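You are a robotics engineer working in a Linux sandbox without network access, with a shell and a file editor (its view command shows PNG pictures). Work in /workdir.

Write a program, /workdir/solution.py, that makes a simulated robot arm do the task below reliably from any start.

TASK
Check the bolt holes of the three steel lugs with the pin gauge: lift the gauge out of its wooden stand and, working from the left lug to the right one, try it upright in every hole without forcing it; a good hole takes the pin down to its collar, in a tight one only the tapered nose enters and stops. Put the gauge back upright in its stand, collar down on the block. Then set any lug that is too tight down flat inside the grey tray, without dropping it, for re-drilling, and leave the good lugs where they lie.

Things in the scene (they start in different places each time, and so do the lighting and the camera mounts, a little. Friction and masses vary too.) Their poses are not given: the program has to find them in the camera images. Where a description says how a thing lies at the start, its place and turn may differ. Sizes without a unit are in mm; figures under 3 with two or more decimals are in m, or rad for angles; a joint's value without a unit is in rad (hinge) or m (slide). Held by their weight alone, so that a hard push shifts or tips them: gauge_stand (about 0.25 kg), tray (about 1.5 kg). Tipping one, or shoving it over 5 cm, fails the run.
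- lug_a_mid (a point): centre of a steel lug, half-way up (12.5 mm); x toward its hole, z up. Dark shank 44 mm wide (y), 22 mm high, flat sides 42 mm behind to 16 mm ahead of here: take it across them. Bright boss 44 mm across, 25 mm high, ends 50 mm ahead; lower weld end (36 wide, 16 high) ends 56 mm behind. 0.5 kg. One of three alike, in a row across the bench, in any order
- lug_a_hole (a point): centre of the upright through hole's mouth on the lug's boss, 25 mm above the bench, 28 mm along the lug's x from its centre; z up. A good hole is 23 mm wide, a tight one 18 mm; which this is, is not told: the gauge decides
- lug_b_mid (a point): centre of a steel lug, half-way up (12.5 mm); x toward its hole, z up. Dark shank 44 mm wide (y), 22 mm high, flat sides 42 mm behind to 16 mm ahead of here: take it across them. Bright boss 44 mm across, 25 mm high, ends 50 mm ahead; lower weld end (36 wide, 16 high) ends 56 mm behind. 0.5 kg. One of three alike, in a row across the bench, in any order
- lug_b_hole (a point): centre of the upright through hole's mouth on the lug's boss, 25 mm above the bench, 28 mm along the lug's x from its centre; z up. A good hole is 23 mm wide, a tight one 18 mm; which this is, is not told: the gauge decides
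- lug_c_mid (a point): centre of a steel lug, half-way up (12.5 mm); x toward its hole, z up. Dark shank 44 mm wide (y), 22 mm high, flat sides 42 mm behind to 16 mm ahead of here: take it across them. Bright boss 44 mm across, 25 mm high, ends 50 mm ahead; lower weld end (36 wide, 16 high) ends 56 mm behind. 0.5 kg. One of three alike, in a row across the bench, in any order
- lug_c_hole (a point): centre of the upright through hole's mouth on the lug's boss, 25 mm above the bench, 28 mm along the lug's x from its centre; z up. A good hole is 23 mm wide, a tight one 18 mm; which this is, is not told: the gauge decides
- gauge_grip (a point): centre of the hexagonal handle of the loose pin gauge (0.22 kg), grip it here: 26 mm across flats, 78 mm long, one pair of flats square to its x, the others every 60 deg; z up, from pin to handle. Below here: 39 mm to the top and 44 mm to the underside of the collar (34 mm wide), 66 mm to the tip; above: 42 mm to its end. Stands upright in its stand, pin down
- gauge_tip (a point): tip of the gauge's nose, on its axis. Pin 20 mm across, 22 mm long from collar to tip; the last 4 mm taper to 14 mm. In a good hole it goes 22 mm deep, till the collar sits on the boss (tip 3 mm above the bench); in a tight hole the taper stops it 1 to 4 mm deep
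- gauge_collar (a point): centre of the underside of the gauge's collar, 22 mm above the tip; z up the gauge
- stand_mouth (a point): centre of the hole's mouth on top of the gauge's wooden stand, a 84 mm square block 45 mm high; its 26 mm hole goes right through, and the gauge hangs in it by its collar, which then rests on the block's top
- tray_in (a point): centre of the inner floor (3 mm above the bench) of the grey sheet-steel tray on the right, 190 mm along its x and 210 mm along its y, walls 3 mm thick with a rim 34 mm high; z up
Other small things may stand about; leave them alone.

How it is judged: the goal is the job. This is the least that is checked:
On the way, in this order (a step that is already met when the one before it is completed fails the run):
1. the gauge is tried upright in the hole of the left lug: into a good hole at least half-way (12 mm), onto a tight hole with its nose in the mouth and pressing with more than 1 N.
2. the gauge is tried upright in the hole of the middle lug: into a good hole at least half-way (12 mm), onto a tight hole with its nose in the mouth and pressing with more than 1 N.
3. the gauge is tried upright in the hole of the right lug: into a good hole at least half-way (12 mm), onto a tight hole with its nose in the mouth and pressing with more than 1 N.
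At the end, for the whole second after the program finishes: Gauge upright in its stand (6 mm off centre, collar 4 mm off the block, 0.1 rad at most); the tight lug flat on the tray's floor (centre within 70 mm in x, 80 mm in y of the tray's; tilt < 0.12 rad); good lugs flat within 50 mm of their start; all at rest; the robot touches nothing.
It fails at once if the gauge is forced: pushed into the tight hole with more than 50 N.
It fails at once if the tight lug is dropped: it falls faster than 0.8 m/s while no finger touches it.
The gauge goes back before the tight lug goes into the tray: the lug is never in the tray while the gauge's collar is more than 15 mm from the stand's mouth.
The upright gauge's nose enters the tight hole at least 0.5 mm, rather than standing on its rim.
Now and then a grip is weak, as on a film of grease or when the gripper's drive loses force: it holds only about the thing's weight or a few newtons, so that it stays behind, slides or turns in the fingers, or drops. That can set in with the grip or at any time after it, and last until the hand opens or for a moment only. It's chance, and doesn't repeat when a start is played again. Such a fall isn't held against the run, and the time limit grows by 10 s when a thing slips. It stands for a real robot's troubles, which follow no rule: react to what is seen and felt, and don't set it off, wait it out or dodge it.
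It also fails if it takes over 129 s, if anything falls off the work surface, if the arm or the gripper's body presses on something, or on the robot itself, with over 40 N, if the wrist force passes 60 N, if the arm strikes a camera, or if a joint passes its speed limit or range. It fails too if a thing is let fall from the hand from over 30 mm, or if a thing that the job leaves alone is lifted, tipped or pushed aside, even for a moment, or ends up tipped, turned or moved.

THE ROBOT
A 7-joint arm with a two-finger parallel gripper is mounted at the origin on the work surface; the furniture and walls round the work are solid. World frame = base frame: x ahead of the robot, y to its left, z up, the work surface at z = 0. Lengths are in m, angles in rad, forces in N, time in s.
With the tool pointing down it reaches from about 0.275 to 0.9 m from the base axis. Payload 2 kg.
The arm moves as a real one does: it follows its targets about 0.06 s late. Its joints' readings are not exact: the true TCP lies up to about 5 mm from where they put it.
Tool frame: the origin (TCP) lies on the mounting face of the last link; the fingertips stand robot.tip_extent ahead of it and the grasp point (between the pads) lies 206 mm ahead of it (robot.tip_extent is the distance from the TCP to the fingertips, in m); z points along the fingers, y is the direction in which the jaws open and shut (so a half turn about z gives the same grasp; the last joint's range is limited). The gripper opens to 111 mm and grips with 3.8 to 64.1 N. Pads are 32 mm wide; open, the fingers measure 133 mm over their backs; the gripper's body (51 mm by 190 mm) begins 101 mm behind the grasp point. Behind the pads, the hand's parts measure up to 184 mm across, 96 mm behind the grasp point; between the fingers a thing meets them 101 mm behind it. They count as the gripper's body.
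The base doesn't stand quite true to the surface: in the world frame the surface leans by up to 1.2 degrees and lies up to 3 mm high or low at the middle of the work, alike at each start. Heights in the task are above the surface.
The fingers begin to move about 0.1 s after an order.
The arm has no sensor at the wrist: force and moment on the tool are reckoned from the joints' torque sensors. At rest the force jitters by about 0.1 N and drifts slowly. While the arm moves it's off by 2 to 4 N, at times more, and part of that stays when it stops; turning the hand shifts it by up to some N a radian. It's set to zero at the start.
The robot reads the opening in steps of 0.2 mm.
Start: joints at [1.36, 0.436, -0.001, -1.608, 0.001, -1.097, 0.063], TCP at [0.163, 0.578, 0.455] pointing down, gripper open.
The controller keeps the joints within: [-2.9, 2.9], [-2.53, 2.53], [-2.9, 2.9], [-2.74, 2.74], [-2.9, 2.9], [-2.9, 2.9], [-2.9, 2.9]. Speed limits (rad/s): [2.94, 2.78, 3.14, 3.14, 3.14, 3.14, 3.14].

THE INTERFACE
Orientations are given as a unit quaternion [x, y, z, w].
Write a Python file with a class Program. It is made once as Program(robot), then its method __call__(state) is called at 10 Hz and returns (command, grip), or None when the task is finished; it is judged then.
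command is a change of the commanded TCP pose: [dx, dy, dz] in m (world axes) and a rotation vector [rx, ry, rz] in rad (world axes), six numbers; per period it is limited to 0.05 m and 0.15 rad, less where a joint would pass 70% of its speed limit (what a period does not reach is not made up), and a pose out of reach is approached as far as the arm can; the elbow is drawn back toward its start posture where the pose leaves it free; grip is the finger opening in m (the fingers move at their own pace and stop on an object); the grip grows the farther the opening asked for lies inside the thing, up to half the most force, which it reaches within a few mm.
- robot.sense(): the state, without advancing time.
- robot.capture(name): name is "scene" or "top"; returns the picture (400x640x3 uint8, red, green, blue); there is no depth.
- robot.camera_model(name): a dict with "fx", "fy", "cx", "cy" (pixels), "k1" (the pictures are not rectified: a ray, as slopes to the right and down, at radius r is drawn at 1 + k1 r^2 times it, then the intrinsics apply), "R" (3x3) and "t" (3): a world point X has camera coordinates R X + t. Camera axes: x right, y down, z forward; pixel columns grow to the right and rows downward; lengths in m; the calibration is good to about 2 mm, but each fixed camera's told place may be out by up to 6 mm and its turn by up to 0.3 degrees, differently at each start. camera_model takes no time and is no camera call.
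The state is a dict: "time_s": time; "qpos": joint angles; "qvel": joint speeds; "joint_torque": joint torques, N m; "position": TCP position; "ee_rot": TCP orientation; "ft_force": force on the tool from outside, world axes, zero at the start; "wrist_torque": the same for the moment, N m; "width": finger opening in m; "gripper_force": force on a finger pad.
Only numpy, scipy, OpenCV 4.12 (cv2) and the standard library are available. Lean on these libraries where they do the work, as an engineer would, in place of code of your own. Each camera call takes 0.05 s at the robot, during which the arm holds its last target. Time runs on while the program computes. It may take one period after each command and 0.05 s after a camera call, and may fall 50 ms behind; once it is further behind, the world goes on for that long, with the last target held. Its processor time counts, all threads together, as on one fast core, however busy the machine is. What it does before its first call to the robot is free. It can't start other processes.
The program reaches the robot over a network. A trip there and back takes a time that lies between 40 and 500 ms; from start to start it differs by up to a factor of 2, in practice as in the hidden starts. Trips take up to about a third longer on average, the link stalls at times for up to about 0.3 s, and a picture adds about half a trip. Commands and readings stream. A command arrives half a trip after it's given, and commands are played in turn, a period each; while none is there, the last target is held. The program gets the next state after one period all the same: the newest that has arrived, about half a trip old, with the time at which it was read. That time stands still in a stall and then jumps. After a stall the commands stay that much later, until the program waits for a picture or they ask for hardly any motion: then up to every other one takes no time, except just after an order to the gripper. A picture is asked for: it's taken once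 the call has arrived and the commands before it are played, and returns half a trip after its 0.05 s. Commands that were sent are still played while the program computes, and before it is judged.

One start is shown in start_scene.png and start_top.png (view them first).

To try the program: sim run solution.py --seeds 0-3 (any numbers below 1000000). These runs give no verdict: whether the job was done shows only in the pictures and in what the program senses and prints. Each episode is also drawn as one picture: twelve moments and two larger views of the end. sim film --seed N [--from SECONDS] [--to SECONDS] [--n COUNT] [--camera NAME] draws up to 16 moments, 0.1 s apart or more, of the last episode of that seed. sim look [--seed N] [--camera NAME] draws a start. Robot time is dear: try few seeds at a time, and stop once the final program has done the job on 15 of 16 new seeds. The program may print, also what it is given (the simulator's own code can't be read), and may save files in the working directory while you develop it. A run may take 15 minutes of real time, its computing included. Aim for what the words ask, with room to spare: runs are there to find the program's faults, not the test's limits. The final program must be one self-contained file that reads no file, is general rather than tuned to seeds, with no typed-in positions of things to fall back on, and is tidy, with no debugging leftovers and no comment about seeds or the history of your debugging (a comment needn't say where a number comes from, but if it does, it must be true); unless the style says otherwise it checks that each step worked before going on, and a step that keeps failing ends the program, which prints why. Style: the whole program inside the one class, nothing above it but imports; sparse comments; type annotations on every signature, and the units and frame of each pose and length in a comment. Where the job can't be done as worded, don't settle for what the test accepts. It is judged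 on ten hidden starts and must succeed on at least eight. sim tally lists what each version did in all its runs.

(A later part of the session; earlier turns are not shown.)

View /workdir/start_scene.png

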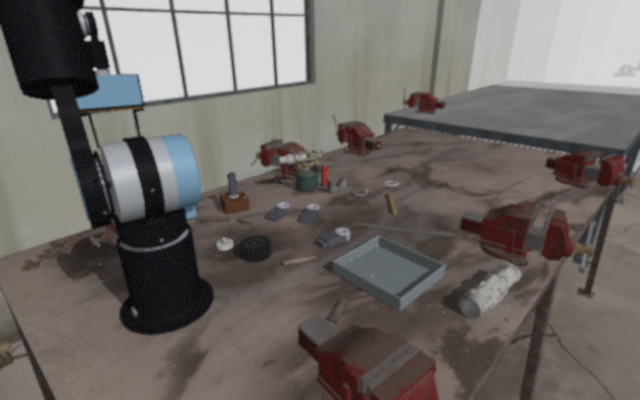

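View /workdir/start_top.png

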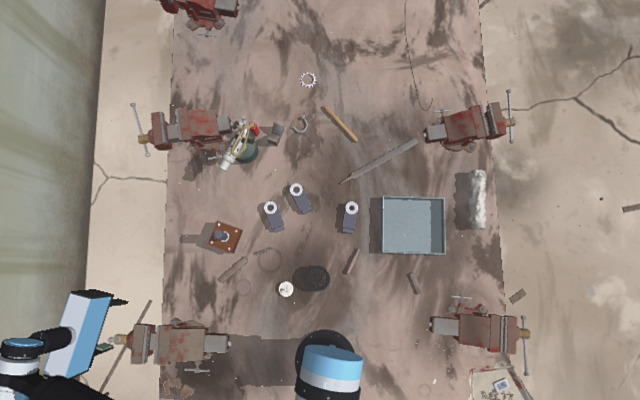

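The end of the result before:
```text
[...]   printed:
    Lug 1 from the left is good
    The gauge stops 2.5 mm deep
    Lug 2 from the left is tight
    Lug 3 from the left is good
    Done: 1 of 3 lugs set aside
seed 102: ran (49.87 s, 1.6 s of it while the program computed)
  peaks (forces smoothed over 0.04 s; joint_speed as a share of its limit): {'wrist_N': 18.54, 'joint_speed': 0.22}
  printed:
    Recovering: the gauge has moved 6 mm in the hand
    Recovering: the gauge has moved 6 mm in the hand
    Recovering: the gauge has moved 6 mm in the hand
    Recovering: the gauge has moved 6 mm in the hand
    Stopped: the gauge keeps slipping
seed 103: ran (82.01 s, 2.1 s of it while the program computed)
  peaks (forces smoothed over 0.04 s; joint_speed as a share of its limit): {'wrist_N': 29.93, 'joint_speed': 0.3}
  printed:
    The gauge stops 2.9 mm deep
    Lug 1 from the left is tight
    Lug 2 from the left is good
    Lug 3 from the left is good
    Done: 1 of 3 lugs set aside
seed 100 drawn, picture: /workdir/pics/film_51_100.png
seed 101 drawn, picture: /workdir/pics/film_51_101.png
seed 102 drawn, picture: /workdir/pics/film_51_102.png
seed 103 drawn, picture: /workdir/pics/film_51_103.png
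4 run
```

```bash
cd /workdir && cat solution.py
```

```bash
cd /workdir && cat dev.py vs.py ed.py; sim tally | tail -30
```

```text
from __future__ import annotations

from collections import deque
from collections.abc import Callable, Generator, Sequence
from dataclasses import dataclass
from typing import Any

import cv2
import numpy as np
from scipy.ndimage import gaussian_filter
from scipy.optimize import OptimizeResult, least_squares
from scipy.spatial.transform import Rotation


class Program:
    """Gauges three lugs from left to right and sets the tight ones in the tray.

    Lengths are in m, angles in rad, forces in N, pixels are (column, row). Frames:
      map   the world frame as the two cameras, adjusted to each other, see it
      arm   the world frame as the joint readings give it, some mm off the map
      tool  origin at the TCP, z along the fingers, y along the jaws' travel
    """

    Steps = Generator[np.ndarray, None, Any]  # yields one command a period
    Solids = list[np.ndarray]  # convex bodies as corner points, the hindmost first

    class Failed(Exception):
        """The job cannot go on."""

    class Slipped(Exception):
        """The thing in the hand has moved or is gone."""

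    @dataclass(eq=False)
    class Thing:
        point: np.ndarray  # m, map: centre of the hole's mouth, or of the tray's floor
        yaw: float  # rad, map
        bore: float = 0.0  # m, the hole's width as it looks from above

    @dataclass
    class Touch:
        pose: tuple[np.ndarray, Rotation]  # m, arm: the TCP where it was stopped, or where the sliding began
        firm: bool  # false if the held thing gave way in the fingers

    @dataclass
    class View:
        camera: str
        picture: np.ndarray
        backdrop: np.ndarray | None = None  # the same view without the gauge
        hidden: Sequence[np.ndarray] = ()  # m, map: solids whose pixels are left out
        palette: np.ndarray | None = None  # the expected colour of each solid

    # Heights above the bench, m.
    BOSS, SHANK, BLOCK, TRAY_FLOOR, TRAY_RIM = 0.025, 0.022, 0.045, 0.003, 0.034
    # Distances from the gauge's tip along its axis, m.
    PIN, MIDDLE, GRIP, LENGTH = 0.022, 0.054, 0.066, 0.108
    PADS = np.array([0.0, 0.0, 0.206])  # m, tool: the grasp point
    UP = np.array([0.0, 0.0, 1.0])
    LEAD = 0.0022  # m, the most the target goes below the last reading when feeling: about 25 N
    SIGHT_RISE = 0.0015  # m, how much too high the scene camera shows the held gauge
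    CELL = 0.003  # m
    AREA = np.mgrid[0.2:0.85:CELL, -0.6:0.6:CELL]  # m, map: x and y of the searched bench
    TRIES = 4
    TIME_LIMIT = 129.0  # s

    def __init__(self, robot: Any) -> None:
        self.robot = robot
        self.cameras = {name: dict(robot.camera_model(name)) for name in ("top", "scene")}
        self.state = robot.sense()
        self.target, self.turn = self.home = self.pose()  # m, arm: the commanded TCP
        self.opening = float(self.state["width"])  # m
        self.held_width = 0.0  # m, the least opening that still holds the thing carried
        self.forces: deque[float] = deque(maxlen=12)  # the latest upward forces
        self.tare = 0.0  # the upward force read when touching nothing
        self.centre = np.zeros(3)  # m, map: the middle of the work
        self.plane = np.zeros(3)  # map: the bench's height there (m), its slopes along x and y
        # Kalman state: arm minus map (m), its gradients along x and y, the gauge's tip (m, tool).
        self.belief = np.zeros(12)
        self.doubt = np.diag(np.square([0.004] * 5 + [0.008] + [0.004] * 3 + [0.01] * 3))
        self.steps = self.work()

    def __call__(self, state: dict[str, Any]) -> tuple[np.ndarray, float] | None:
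        self.state = state
        self.forces.append(state["ft_force"][2])
        try:
            return next(self.steps), self.opening
        except StopIteration:
            return None
        except self.Failed as reason:
            print(f"Stopped: {reason}")
            return None

    # ---- The job ----

    def work(self) -> Steps:
        self.survey()
        rejects = yield from self.check_lugs()
        for i, lug in enumerate(rejects):
            yield from self.reject(lug, 0.064 * (i - (len(rejects) - 1) / 2))
        print(f"Done: {len(rejects)} of {len(self.lugs)} lugs set aside")

    def check_lugs(self) -> Steps:
        """Gauges the lugs, puts the gauge back and returns the tight lugs."""
        tight: dict[Program.Thing, bool] = {}
        for attempt in range(self.TRIES):
            try:
                if attempt:
                    yield from self.rescue_gauge()
                waiting = self.lugs[len(tight):]
                if waiting or not self.hangs_in(self.stand, self.gauge_tip):
                    yield from self.take_gauge()
                    for lug in waiting:
                        tight[lug] = yield from self.check_hole(lug)
                        print(f"Lug {len(tight)} from the left is {'tight' if tight[lug] else 'good'}")
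                    yield from self.return_gauge()
                yield from self.back_off()
                if not self.gauge_is_stowed(self.robot.capture("scene")):
                    raise self.Slipped("the gauge does not show in its stand")
                return [lug for lug in self.lugs if tight[lug]]
            except self.Slipped as reason:
                print(f"Recovering: {reason}")
        raise self.Failed("the gauge keeps slipping")

    def take_gauge(self) -> Steps:
        """Grips the upright gauge across its flats and lifts it clear."""
        tip = self.gauge_tip  # m, map
        grip = tip + self.GRIP * self.normal()  # m, map
        view = self.lugs[1].point - self.eye("scene")
        heading = np.arctan2(view[1], view[0]) - 0.15  # the scene camera looks between the fingers
        yaw = heading + (self.gauge_yaw - heading) % (np.pi / 3) - np.pi / 6
        self.opening = 0.065
        if np.linalg.norm(self.pads() - grip) > 0.06:
            yield from self.move_pads(self.on_bench(grip, 0.17), self.downward(yaw), 0.45)
        yield from self.move_pads(grip, self.turn, 0.15)
        yield from self.clamp(0.023, 0.033)
        self.forget_tip(self.PADS + self.GRIP * self.UP, [0.01, 0.0007, 0.01])
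        # Closing shifts the gauge along the jaws' travel only.
        self.learn(tip, [self.turn.apply([1, 0, 0]), self.UP], [0.0008, 0.0005], self.pose())
        taken = self.pose()
        yield from self.move_tip(self.on_bench(tip, 0.07), 0.1)
        yield from self.sight()
        if self.hangs_in(self.stand, tip):
            # Past the pin's play in the hole, that shift takes the stand along.
            shift = (self.tip_at(*taken) - self.stand.point) * [1, 1, 0]  # m, map
            self.stand.point = self.stand.point + shift * (1 - 0.002 / max(np.linalg.norm(shift), 0.002))

    def check_hole(self, lug: Thing) -> Steps:
        """Tries the gauge in the lug's hole and returns whether that is tight."""
        above = lug.point + 0.04 * self.UP  # m, map
        yield from self.move_tip(above, 0.28)
        yield from self.sight()
        tight = yield from self.probe(lug)
        yield from self.move_tip(above, 0.12)
        yield from self.sight()  # the depths count only if the gauge kept its place in the hand
        return tight

    def probe(self, lug: Thing) -> Steps:
        """Feels for the hole and returns whether the gauge stops with only its nose in it."""
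        looks_wide = lug.bore > 0.0214
        spot, stops = lug.point, []
        for _ in range(16):
            touch = yield from self.insert(spot, looks_wide)
            if touch is None:
                raise self.Slipped("the gauge meets no resistance")
            depth = self.depth(lug, touch)
            if abs(depth - self.PIN) < 0.004:
                if touch.firm:
                    self.learn(lug.point - self.PIN * self.UP, np.eye(3), [0.003, 0.003, 0.0003], touch.pose)
                else:
                    print("The gauge slides in the fingers: gripping it again in the hole")
                    yield from self.leave_gauge(lug)
                    yield from self.take_gauge()
                return False
            if not touch.firm or not -0.004 < depth < 0.007:
                raise self.Slipped(f"the gauge slides or stops at a depth of {1000 * depth:.0f} mm")
            yield from self.move_tip(spot + 0.006 * self.UP, 0.08)
            if not stops:
                yield from self.touch_shank(lug)
                yield from self.move_tip(spot + 0.006 * self.UP, 0.1)
                depth = self.depth(lug, touch)
            print(f"The gauge stops {1000 * depth:.1f} mm deep")
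            if not -0.002 < depth < 0.005:
                raise self.Slipped("the depths do not agree")
            stops.append((spot, depth))
            spot, chance_tight = self.weigh_stops(lug.point, stops, looks_wide)
            if chance_tight > 0.8 and np.max([stop[1] for stop in stops]) > 0.0012:
                self.learn(lug.point, np.eye(3)[:2], [0.002, 0.002], touch.pose)
                return True
        raise self.Failed("the gauge's nose does not find the hole")

    def weigh_stops(self, mouth: np.ndarray, stops: Sequence[tuple[np.ndarray, float]],
                    looks_wide: bool) -> tuple[np.ndarray, float]:
        """The best spot (m, map) to try next and the chance that the hole is tight.

        A stop is a spot (m, map) and a depth (m). The nearer the spot is to the hole's centre,
        the deeper the taper goes; it can also catch on the edge of a good hole.
        """
        across = self.view_axes(mouth)[0]
        grid = np.moveaxis(np.mgrid[-0.009:0.0091:0.00025, -0.009:0.0091:0.00025], 0, -1)  # m
        centres = mouth + grid @ [np.cross(self.UP, across), across]  # m, map
        prior = (1 + ((grid / [0.002, 0.0013]) ** 2).sum(axis=-1) / 5) ** -3.5  # least sure along the line of sight
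        odds = []
        for bore, share in ((0.018, 1.0), (0.023, 3.0 if looks_wide else 0.05)):
            chance = share * prior
            for spot, depth in stops:
                room = bore / 2 - 0.007 - np.linalg.norm((centres - spot)[..., :2], axis=-1)  # m, round the tip
                deeper = depth - np.maximum(room, 0) * 4 / 3  # m, as when the taper draws the lug in
                chance = chance * (np.exp(-0.5 * (deeper / 0.00035) ** 2) + 0.2 * ((room > 0) & (deeper > 0)) + 0.001)
            odds.append(chance)
        promise = gaussian_filter(odds[0], 3) + gaussian_filter(odds[1], 4)
        for spot, _ in stops:
            promise[np.linalg.norm((centres - spot)[..., :2], axis=-1) < 0.0012] = 0.0
        best = np.unravel_index(promise.argmax(), promise.shape)
        return centres[best], odds[0].sum() / np.sum(odds)

    def depth(self, holder: Thing, touch: Touch) -> float:
        """How far (m) the gauge's tip was below the holder's mouth."""
        return holder.point[2] - self.tip_at(*touch.pose)[2]

    def touch_shank(self, lug: Thing) -> Steps:
        """Touches the flat shank, which gives the zero for depths in the hole beside it."""
        spot = self.on_bench(lug.point + self.lying(lug.yaw).apply([-0.04, 0, 0]), self.SHANK)  # m, map
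        yield from self.move_tip(spot + 0.009 * self.UP, 0.1)
        yield from self.move_tip(spot + self.clearance() * self.UP, 0.08)
        touch = yield from self.press(self.clearance() + 0.005)
        if touch is None or not touch.firm:
            raise self.Slipped("the gauge slides in the fingers")
        self.learn(spot, [self.UP], [0.0001], touch.pose)
        yield from self.move_tip(spot + 0.009 * self.UP, 0.08)

    def insert(self, mouth: np.ndarray, roomy: bool) -> Steps:
        """Lowers the gauge into mouth (m, map) until it rests; returns as press does."""
        clearance = self.clearance()  # m
        yield from self.move_tip(mouth + clearance * self.UP, 0.1)
        touch = yield from self.press(2 * clearance + 0.003)
        if touch is not None:
            return touch
        deep = mouth + (clearance - self.PIN) * self.UP  # m, map
        if roomy and self.load() < 3.0 and deep[2] < self.tip_at(self.target, self.turn)[2]:
            yield from self.move_tip(deep, 0.04)
        to_seat = self.tip_at(self.target, self.turn)[2] - mouth[2] + self.PIN  # m
        return (yield from self.press(to_seat + clearance + 0.005, tare=False))

    def return_gauge(self) -> Steps:
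        """Lowers the held gauge into its stand and lets go."""
        yield from self.move_tip(self.stand.point + 0.025 * self.UP, 0.3)
        yield from self.sight()
        around = self.prism(0.008, (0,), 6) @ self.lying(self.stand.yaw).as_matrix().T  # m, map
        for spot in self.stand.point + np.vstack([np.zeros(3), around]):
            touch = yield from self.insert(spot, True)
            if touch is None or self.depth(self.stand, touch) > 0.012:
                yield from self.leave_gauge(self.stand)
                return
            if not touch.firm:
                raise self.Slipped("the gauge slides in the fingers")
            yield from self.move_tip(spot + 0.008 * self.UP, 0.08)
        raise self.Failed("the gauge does not go into its stand")

    def leave_gauge(self, holder: Thing) -> Steps:
        """Lets go of the gauge, whose collar rests on the holder."""
        self.gauge_tip = np.r_[self.tip_at(*self.pose())[:2], holder.point[2] - self.PIN]
        yield from self.release(0.06)

    def rescue_gauge(self) -> Steps:
        """Ends with the gauge standing upright at a known place and the hand open."""
        for _ in range(self.TRIES):
            try:
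                if self.held_width:
                    yield from self.put_slipped_gauge_down()
                    if not self.leans():
                        return
                top = yield from self.look_again()
                scene = self.robot.capture("scene")
                self.stand = self.find_stand(top)
                if self.gauge_is_stowed(scene):
                    self.fit_stowed_gauge(top, 1.0)
                    return
                axis = self.find_loose_gauge(top, scene)
                if axis[2] == 1.0:
                    return
                yield from self.stand_gauge_up(axis)
            except self.Slipped as reason:
                print(f"Recovering: {reason}")
        raise self.Failed("the gauge cannot be stood up again")

    def put_slipped_gauge_down(self) -> Steps:
        """Leaves the gauge in the hole it is still in, or else in its stand."""
        yield from self.move_tip(self.on_bench(self.tip_at(self.target, self.turn), 0.07), 0.08)
        self.allow_slide()
        yield from self.sight()
        tip = self.tip_at(*self.pose())  # m, map
        for holder in (self.stand, *self.lugs):
            if self.hangs_in(holder, tip):
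                yield from self.press(tip[2] - holder.point[2] + self.PIN + 0.002)
                yield from self.leave_gauge(holder)
                return
        yield from self.move_tip(self.on_bench(tip, 0.07), 0.08)
        yield from self.move_tip(self.stand.point + 0.025 * self.UP, 0.2)
< truncated lines 298-794 >
...ugs]
        pixels = {"top": self.project("top", np.array([thing.point for thing in things])), "scene": []}
        shift = np.zeros(2)
        for thing, shape in zip(things, shapes):
            axes = self.view_axes(thing.point)

            def solids(p: np.ndarray) -> Program.Solids:
                return self.posed(shape, thing.point + p @ axes, self.lying(thing.yaw))

            for _ in range(2):
                shift = self.fit([self.View("scene", scene)], solids, shift, [0.001, 0.001]).x
            pixels["scene"].append(self.project("scene", thing.point + shift @ axes))
        told = {name: (camera["R"], self.eye(name)) for name, camera in self.cameras.items()}
        prior = np.r_[np.tile(np.repeat([0.003, 0.0025], 3), 2), 0.002, 0.012, 0.012]

        def misses(p: np.ndarray) -> np.ndarray:
            for (name, (rotation, eye)), error in zip(told.items(), p[:12].reshape(2, 6)):
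                rotation = rotation @ Rotation.from_rotvec(error[3:]).as_matrix()
                self.cameras[name].update(R=rotation, t=-rotation @ (eye + error[:3]))
            self.plane = p[12:15]
            for thing, xy, height in zip(things, p[15:].reshape(-1, 2), heights):
                thing.point = self.on_bench(xy, height)
            points = np.array([thing.point for thing in things])
            return np.r_[(self.project("top", points) - pixels["top"]).ravel() / 0.1,
                         (self.project("scene", points) - pixels["scene"]).ravel() / 0.2, p[:15] / prior]

        start = np.r_[np.zeros(15), np.ravel([thing.point[:2] for thing in things])]
        misses(least_squares(misses, start, x_scale=0.003, loss="soft_l1", f_scale=2.0).x)

    def find_held_gauge(self, scene: np.ndarray, expected: np.ndarray) -> tuple[np.ndarray, np.ndarray]:
        """The held gauge's tip (m, map) near expected, and its spread (m) along the view axes."""
        axes = self.view_axes(expected)
        position, turn = self.pose()
        origin = position - self.offset_rows(expected) @ self.belief[:9]  # m, map: the TCP
        hand = self.posed(self.finger_solids(self.state["width"]), origin, turn)
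        view = self.View("scene", scene, self.backdrops["scene"], hand, self.palette)
        moves = np.array([axes[0], self.normal()])

        def solids(p: np.ndarray) -> Program.Solids:
            return self.posed(self.gauge_outline(), expected + p @ moves, self.lying(0.0))

        starts = np.mgrid[-0.008:0.009:0.004, -0.048:0.031:0.006].reshape(2, -1).T  # m, along moves
        reach = [solid for a in (-0.012, 0.012) for b in (-0.045, 0.0) for solid in solids(np.array([a, b]))]
        shaded = self.shaded_backdrop(scene, [np.vstack(reach), *hand])
        mismatch = self.matcher(self.View("scene", scene, shaded, hand, self.palette), [np.vstack(reach)])
        start = starts[np.argmin([np.abs(mismatch(solids(p))).sum() for p in starts])]
        fit = self.fit([view], solids, start, [0.001, 0.001])
        return expected + fit.x @ moves - self.SIGHT_RISE * self.UP, np.hypot(fit.spread, [0.0005, 0.0011])

    def shaded_backdrop(self, scene: np.ndarray, front: Solids) -> np.ndarray:
        """The scene's backdrop with the arm's shadow; behind front (m, map), no darker than beside it."""
        backdrop = self.backdrops["scene"].astype(np.float32)
        shade = np.clip((scene * backdrop).sum(axis=2) / ((backdrop ** 2).sum(axis=2) + 1), 0.55, 1)
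        beside = np.where(self.silhouette("scene", front, (0, 0, *scene.shape[1::-1]), 3), 1, shade)
        darkest = cv2.erode(cv2.medianBlur(beside.astype(np.float32), 3), np.ones((3, 31), np.uint8))
        return backdrop * np.maximum(shade, darkest)[..., None]

    def plan_view(self, top: np.ndarray, height: float) -> np.ndarray:
        """The colours of AREA at height (m) above the bench."""
        points = self.on_bench(np.moveaxis(self.AREA, 0, -1), height)
        pixels = self.project("top", points).astype(np.float32)
        return cv2.remap(top, pixels, None, cv2.INTER_LINEAR).astype(np.float32)

    def changes(self, top: np.ndarray) -> np.ndarray:
        """How much each cell of AREA has changed since the start, from 0 to 1."""
        now, before = (self.plan_view(picture, self.BOSS) for picture in (top, self.backdrops["top"]))
        return np.clip(np.abs(now - before).max(axis=2) / 25, 0, 1)

    @staticmethod
    def tones(view: np.ndarray) -> tuple[np.ndarray, np.ndarray, np.ndarray]:
        """How bright, how grey and how wooden each pixel looks, from 0 to about 1."""
        red, green, blue = cv2.split(view)
        warmth = (red - blue) / (red + blue + 1)
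        bright = view.min(axis=2)
        wood = ((warmth > 0.25) & (green > 1.15 * blue)).astype(np.float32)
        return bright / np.percentile(bright, 99.7), np.clip((0.09 - warmth) / 0.06, 0, 1), wood

    def search(self, views: Sequence[np.ndarray], template: Callable, reach: float, yaws: np.ndarray,
               count: int) -> list[np.ndarray]:
        """The best matches (x, y in m, map; yaw; score) of a template of radius reach (m)."""
        cells = int(reach / self.CELL)
        x, y = np.mgrid[-cells:cells + 1, -cells:cells + 1] * self.CELL
        scores = []
        for yaw in yaws:
            kernels = template(x * np.cos(yaw) + y * np.sin(yaw), y * np.cos(yaw) - x * np.sin(yaw))
            scores.append(sum(cv2.filter2D(view, -1, kernel.astype(np.float32))
                              for view, kernel in zip(views, kernels)))
        scores = np.array(scores)
        best, found = scores.max(axis=0), []
        for _ in range(count):
            _, score, _, (j, i) = cv2.minMaxLoc(best)
            found.append(np.array([*self.AREA[:, i, j], yaws[scores[:, i, j].argmax()], score]))
            cv2.circle(best, (j, i), int(0.04 / self.CELL), -1.0, cv2.FILLED)
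        return found

    @staticmethod
    def contrast(inside: np.ndarray, around: np.ndarray) -> np.ndarray:
        around = around & ~inside
        return inside / inside.sum() - around / around.sum()

    # ---- Fitting drawn solids to a picture ----

    def fit(self, views: Sequence[View], solids: Callable, start: Sequence[float], steps: Sequence[float],
            rounds: int = 12) -> OptimizeResult:
        """Refines the parameters of solids from start; steps are their typical small changes.

        The result also has their spread and, with backdrops, the gain in cost over drawing nothing.
        """
        start, steps = np.array(start, float), np.array(steps)
        matchers = [self.matcher(view, solids(start)) for view in views]
        origin = 20.0  # in steps, since the solver's differences are relative to the value

        def residuals(scaled: np.ndarray) -> np.ndarray:
            drawn = solids(start + (scaled - origin) * steps)
            return np.concatenate([mismatch(drawn) for mismatch in matchers])

        result = least_squares(residuals, np.full(len(start), origin), diff_step=0.004, loss="soft_l1",
                               f_scale=6.0, max_nfev=rounds, xtol=5e-4)
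        result.x = start + (result.x - origin) * steps
        noise = 3 * np.sqrt(np.mean(result.fun ** 2))  # neighbouring pixels and colours err alike
        result.spread = noise * steps * np.sqrt(np.diag(np.linalg.pinv(result.jac.T @ result.jac)))
        blank = np.concatenate([mismatch([]) for mismatch in matchers])
        result.gain = 6.0 * (np.hypot(6.0, blank) - 6.0).sum() - result.cost
        return result

    def matcher(self, view: View, region: Solids) -> Callable:
        """A function giving the colour errors, round region (m, map), of solids in their best colours."""
        corners, size = self.project(view.camera, np.vstack(region)), np.array(view.picture.shape[1::-1])
        low = np.clip(corners.min(axis=0).astype(int) - 4, 0, size - 2)
        high = np.clip(corners.max(axis=0).astype(int) + 6, low + 2, size)
        box, window = (*low, *high), np.s_[low[1]:high[1], low[0]:high[0]]
        used = self.silhouette(view.camera, region, box, 3) & ~self.silhouette(view.camera, view.hidden, box, 1)
        seen = view.picture[window][used].astype(float)
        ramps = np.argwhere(used) / used.shape - 0.5

        def mismatch(solids: Program.Solids) -> np.ndarray:
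            shares = self.draw(view.camera, solids, box)[used]
            behind = shares[:, :1]
            if view.backdrop is None:
                basis, wanted = np.c_[shares, behind * ramps], seen
            else:
                basis, wanted = shares[:, 1:], seen - behind * view.backdrop[window][used]
            if view.palette is not None:
                weights = 6.0 * np.eye(len(view.palette), len(solids))
                basis, wanted = np.r_[basis, weights], np.r_[wanted, weights @ view.palette[:len(solids)]]
            colours = np.linalg.solve(basis.T @ basis + 1e-4 * np.eye(basis.shape[1]), basis.T @ wanted)
            return (basis @ colours - wanted).ravel()

        return mismatch

    def draw(self, name: str, solids: Solids, box: Sequence[int]) -> np.ndarray:
        """The share of the background and of each solid (m, map) in each pixel of box."""
        width, height = box[2] - box[0], box[3] - box[1]
        rows, columns = np.mgrid[:2 * height, :2 * width].astype(np.float32) / 2 - 0.25
        grid = np.stack([columns.ravel(), rows.ravel(), np.ones(rows.size, np.float32)])
        free, shares = np.ones(rows.shape, np.float32), []
        for solid in reversed(solids):
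            hull = cv2.convexHull((self.project(name, solid) - box[:2]).astype(np.float32))[:, 0]
            normals = (np.roll(hull, -1, axis=0) - hull)[:, ::-1] * np.float32([1, -1])
            normals /= np.linalg.norm(normals, axis=1, keepdims=True) + 1e-9
            outside = (np.c_[normals, -(normals * hull).sum(axis=1)] @ grid).max(axis=0)
            shares.append(free * np.clip(0.5 - 2 * outside, 0, 1).reshape(rows.shape))
            free = free - shares[-1]
        blur = {"top": 0.8, "scene": 1.8}[name]  # half pixels
        return np.dstack([cv2.resize(cv2.GaussianBlur(share, (0, 0), blur), (width, height),
                                     interpolation=cv2.INTER_AREA) for share in [free, *shares[::-1]]])

    def silhouette(self, name: str, solids: Solids, box: Sequence[int], margin: int) -> np.ndarray:
        """The pixels of box within margin pixels of the solids (m, map)."""
        mask = np.zeros((box[3] - box[1], box[2] - box[0]), np.uint8)
        for solid in solids:
            corners = np.round(self.project(name, solid) - box[:2]).astype(np.int32)
            cv2.fillConvexPoly(mask, cv2.convexHull(corners), 1)
        return cv2.dilate(mask, cv2.getStructuringElement(cv2.MORPH_ELLIPSE, (2 * margin + 1,) * 2)) > 0

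    # ---- Geometry ----

    def project(self, name: str, points: np.ndarray) -> np.ndarray:
        """The pixels of points (m, map)."""
        camera = self.cameras[name]
        local = points @ camera["R"].T + camera["t"]
        slopes = local[..., :2] / local[..., 2:]
        slopes = slopes * (1 + camera["k1"] * (slopes ** 2).sum(axis=-1, keepdims=True))
        return slopes * [camera["fx"], camera["fy"]] + [camera["cx"], camera["cy"]]

    def eye(self, name: str) -> np.ndarray:
        """The camera's place (m, map)."""
        return -self.cameras[name]["R"].T @ self.cameras[name]["t"]

    def view_axes(self, point: np.ndarray) -> np.ndarray:
        """Rightward and upward (map) as the scene camera sees point (m, map)."""
        ray = point - self.eye("scene")
        right = np.cross(ray, self.UP)
        axes = np.array([right, np.cross(right, ray)])
        return axes / np.linalg.norm(axes, axis=1, keepdims=True)

    def on_bench(self, place: np.ndarray, height: float) -> np.ndarray:
        """The point (m, map) height (m) above the bench at the x and y of place (m, map)."""
        xy = place[..., :2]
        z = height + self.plane[0] + (xy - self.centre[:2]) @ self.plane[1:]
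        return np.concatenate([xy, z[..., None]], axis=-1)

    def normal(self) -> np.ndarray:
        return np.r_[-self.plane[1:], 1.0]

    def lying(self, yaw: float) -> Rotation:
        """The orientation of a thing flat on the bench at yaw (rad, map)."""
        return Rotation.from_rotvec([self.plane[2], -self.plane[1], 0]) * Rotation.from_rotvec([0, 0, yaw])

    @staticmethod
    def posed(solids: Solids, origin: np.ndarray, turn: Rotation) -> Solids:
        """Solids (m, own frame) with that frame at origin (m, map)."""
        matrix = turn.as_matrix()
        return [solid @ matrix.T + origin for solid in solids]

    @staticmethod
    def prism(radius: float, levels: Sequence[float], sides: int = 16) -> np.ndarray:
        """A regular prism about z with corners at radius (m) and the z of levels (m)."""
        corners = radius * np.exp(2j * np.pi * (np.arange(sides) + 0.5) / sides)
        return np.vstack([np.c_[corners.real, corners.imag, np.full(sides, z)] for z in levels])

    @staticmethod
    def block(xs: Sequence[float], half_width: float, levels: Sequence[float]) -> np.ndarray:
        """A box with corners at xs, half_width to either side and levels (m, own frame)."""
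        return np.array([[x, y, z] for x in xs for y in (-half_width, half_width) for z in levels])

    def lug_solids(self, bore: float) -> Solids:
        """m, from the hole's mouth, with a hole bore (m) wide."""
        end, shank = (-0.084, -0.07), (-0.07, -0.005)
        return [self.prism(0.0222, (-0.025, 0)), self.block(shank, 0.022, (-0.025, -0.003)),
                self.block(end, 0.018, (-0.025, -0.009)), self.block(end, 0.018, (-0.009,)),
                self.block(shank, 0.022, (-0.003,)), self.prism(0.0222, (0,)), self.prism(bore / 2, (0,))]

    def stand_solids(self) -> Solids:
        """m, from the hole's mouth."""
        screws = [self.prism(0.004, (0.001,), 8) + [x, y, 0] for x in (-0.031, 0.031) for y in (-0.031, 0.031)]
        return [self.block((-0.042, 0.042), 0.042, levels) for levels in ((-0.045, 0), (0,))] + screws

    def gauge_solids(self) -> Solids:
        """m, from the tip: the collar and the handle with their top faces, as seen in a hole."""
        return [self.prism(0.017, (self.PIN, 0.027)), self.prism(0.017, (0.027,)),
                self.prism(0.015, (0.027, 0.105), 6), self.prism(0.015, (0.106,), 6)]

    def gauge_outline(self) -> Solids:
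        """m, from the tip: the pin, the collar and the handle at any turn about the axis."""
        pin = np.vstack([self.prism(0.007, (0,)), self.prism(0.01, (0.004, self.PIN))])
        return [pin, self.prism(0.017, (self.PIN, 0.027)), self.prism(0.014, (0.027, 0.106))]

    def finger_solids(self, width: float) -> Solids:
        """m, tool, at an opening of width (m)."""
        finger = self.block((-0.016, 0.016), 0.007, (0.1, self.robot.tip_extent))
        return [finger + [0, side * (width / 2 + 0.007), 0] for side in (-1, 1)]
```

```text
import sys; sys.path.insert(0,'/workdir')
import numpy as np, pickle, hashlib, copy
import solution
np.set_printoptions(precision=1,suppress=True,linewidth=170)
class Rec:
    def __init__(s,r,o): s.r=r; s.o=o; s.tip_extent=r.tip_extent; s.sense=r.sense; s.camera_model=r.camera_model
    def capture(s,n):
        im=s.r.capture(n); s.o.pics.append((s.o.state['time_s'],n,im)); return im
class Program(solution.Program):
    def __init__(s,r):
        s.pics=[];s.log=[];s.sights=[];s.gl=[]; s.told={n:r.camera_model(n) for n in('top','scene')}
        s.h=hashlib.md5(s.told['top']['t'].tobytes()).hexdigest()[:6]; print('id',s.h)
        super().__init__(Rec(r,s)); s.gf=0
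    def t(s): return '%5.1f'%s.state['time_s']
    def __call__(s,st):
        try: out=super().__call__(st)
        except Exception:
            import traceback; print(traceback.format_exc()); out=None
        s.log.append((dict(st),s.target.copy(),s.opening))
        if s.held_width and abs(st['gripper_force']-s.gf)>5: print(s.t(),'gripforce %.1f w %.1f'%(st['gripper_force'],st['width']*1e3))
        s.gf=st['gripper_force']
        if out is None: Q=np.array([l[0]['qpos'] for l in s.log]); print('q range',Q.min(0),Q.max(0))
        if out is None or len(s.log)%50==0: pickle.dump(dict(log=s.log,pics=s.pics,sights=s.sights,gl=s.gl,told=s.told),open('/workdir/data/r_%s.pkl'%s.h,'wb'))
        return out
    def survey(s):
        super().survey(); print('plane',s.plane*1e3,'stand',s.stand.point*1e3,'bores',np.array([l.bore for l in s.lugs])*1e3)
    def snap(s): return copy.deepcopy({k:v for k,v in s.__dict__.items() if k in('cameras','state','target','turn','plane','belief','doubt','centre','backdrops','palette','first_tip')})
    def find_held_gauge(s,im,e,*a):
        s.sights.append((s.snap(),im,e,*a)); r=super().find_held_gauge(im,e,*a); ax=s.view_axes(e)
        print(s.t(),'sight miss',ax@(r[0]-e)*1e3,'sd',r[1]*1e3,'doubt',np.array([s.tip_doubt(x) for x in ax])*1e3,*r[2:]); return r
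    def press(s,*a,**k):
        n=len(s.log); r=yield from super().press(*a,**k)
        F=np.array([l[0]['ft_force'] for l in s.log[n:]] or [[0,0,0]])
        if r is not None: print(s.t(),'contact tip z %.1f'%((s.tip_at(*r.pose)-s.on_bench(s.tip_at(*r.pose),0))[2]*1e3),'' if r.firm else 'SLIDE','b',s.belief[:3]*1e3,'h',s.belief[9:]*1e3,'lat',np.ptp(F,axis=0)[:2])
        return r
    def clamp(s,*a):
        yield from super().clamp(*a); print(s.t(),'clamp','%.1f'%(s.state['width']*1e3),'%.1f'%s.state['gripper_force'])
    def find_loose_gauge(s,top,scene):
        s.gl.append((s.snap(),copy.deepcopy((s.stand,s.lugs,s.tray)),top,scene)); pickle.dump(s.gl,open('/workdir/data/g_%s.pkl'%s.h,'wb')); r=super().find_loose_gauge(top,scene); print(s.t(),'gauge at',(s.gauge_tip-[0,0,s.on_bench(s.gauge_tip,0)[2]])*1e3,r*100,'gain %.1f'%(s.lastfit.gain/s.lastfit.cost)); return r
    def plan_lug_grip(s,l):
        r=super().plan_lug_grip(l); print('lean',r[2]); return r
    def fit(s,views,*a,**k):
        r=super().fit(views,*a,**k); s.lastfit=r; return r
    def gauge_is_stowed(s,im):
        try: return super().gauge_is_stowed(im)
        finally: print(s.t(),'confirm',s.lastfit.x*1e3,'%.1f'%(s.lastfit.gain/s.lastfit.cost))
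    def search(s,v,t,reach,*a):
        r=super().search(v,t,reach,*a)
        if reach==.1: print(s.t(),'lug scores',np.array(r)[:,3]*100)
        return r
    def look_again(s,*a):
        old=[l.point.copy() for l in s.lugs]; r=yield from super().look_again(*a); print('   lugs moved',np.array([np.linalg.norm(l.point-o) for l,o in zip(s.lugs,old)])*1e3); return r
    def straddle(s,g,turn,o):
        a=turn.apply([1,0,0]); print(s.t(),'straddle',o,np.array(s.finger_room(g,np.arctan2(a[1],a[0]),o))*1e3); yield from super().straddle(g,turn,o)
import sys,types,importlib; from common import *; import solution
np.set_printoptions(precision=1,suppress=True,linewidth=190)
def mk(snap):
    P=object.__new__(solution.Program); P.__dict__.update(snap); P.robot=types.SimpleNamespace(tip_extent=.217); return P
if __name__=='__main__':
  T=[]
  for h in sys.argv[1:]:
    d=pickle.load(open('data/r_%s.pkl'%h,'rb'))
    print([ (round(l[0]['time_s'],2),(l[0]['position']-d['log'][0][0]['position'])*1e3) for l in d['log'][:4]])
    for snap,im,e,*a in d['sights']:
        P=mk(snap); r=P.find_held_gauge(im,e,*a); print(P.view_axes(e)@(r[0]-e)*1e3,r[1]*1e3,*r[2:])
        u,v=P.project('scene',e+[0,0,.04]).astype(int); K=8
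        g=1.0*200/np.percentile(im[v-28:v+28,u-15:u+15],98)
        c=up((im[v-28:v+28,u-15:u+15]*g).clip(0,255).astype(np.uint8),K,cv2.INTER_CUBIC); c2=c.copy()
        for s in P.posed(P.gauge_outline(),r[0],P.lying(0)):
            p=((P.project('scene',s)-[u-15,v-28]+.5)*K).astype(np.int32); cv2.polylines(c2,[cv2.convexHull(p)],True,(255,255,0))
        T+= [c2,up((P.backdrops['scene'][v-28:v+28,u-15:u+15]*g).clip(0,255).astype(np.uint8),K,cv2.INTER_CUBIC)]
  save('a.png',grid(T[:24],8))
s=open('solution.py').read()
def between(a,b,new):
    global s
    i=s.index(a); j=s.index(b,i); s=s[:i]+new+s[j:]
def rep(a,b):
    global s
    assert s.count(a)==1,(a,s.count(a)); s=s.replace(a,b)
def done(): open('solution.py','w').write(s)
version 1, probe0.py: 1 runs, on seeds 0; peak wrist force 0 N, highest fall 0 mm, largest shift of a thing to be left alone 0 mm
version 2, probe0.py: 11 runs, on seeds 1-11; peak wrist force 0 N, highest fall 0 mm, largest shift of a thing to be left alone 0 mm
version 3, exp1.py: 1 runs, on seeds 0; peak wrist force 34 N, highest fall 0 mm, largest shift of a thing to be left alone 4 mm
version 4, dev.py: 8 runs, on seeds 0-3; peak wrist force 27 N, highest fall 0 mm, largest shift of a thing to be left alone 5 mm
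version 5, exp2.py: 1 runs, on seeds 4; peak wrist force 17 N, highest fall 0 mm, largest shift of a thing to be left alone 0 mm
version 6, dev.py: 4 runs, on seeds 4-7; peak wrist force 44 N, highest fall 34 mm, largest shift of a thing to be left alone 3 mm
version 7, dev.py: 2 runs, on seeds 6-7; peak wrist force 24 N, highest fall 0 mm, largest shift of a thing to be left alone 2 mm
version 8, inj.py: 7 runs, on seeds 2-3,14-15; peak wrist force 64 N, highest fall 5 mm, largest shift of a thing to be left alone 4 mm
version 9, dev.py: 1 runs, on seeds 6; peak wrist force 20 N, highest fall 0 mm, largest shift of a thing to be left alone 3 mm
version 10, dev.py: 10 runs, on seeds 6,8-13; peak wrist force 60 N, highest fall 0 mm, largest shift of a thing to be left alone 3 mm
version 11, inj2.py: 1 runs, on seeds 16; peak wrist force 33 N, highest fall 6 mm, largest shift of a thing to be left alone 2 mm
version 12, solution.py as it stands: 4 runs, on seeds 100-103; peak wrist force 30 N, highest fall 0 mm, largest shift of a thing to be left alone 2 mm
```

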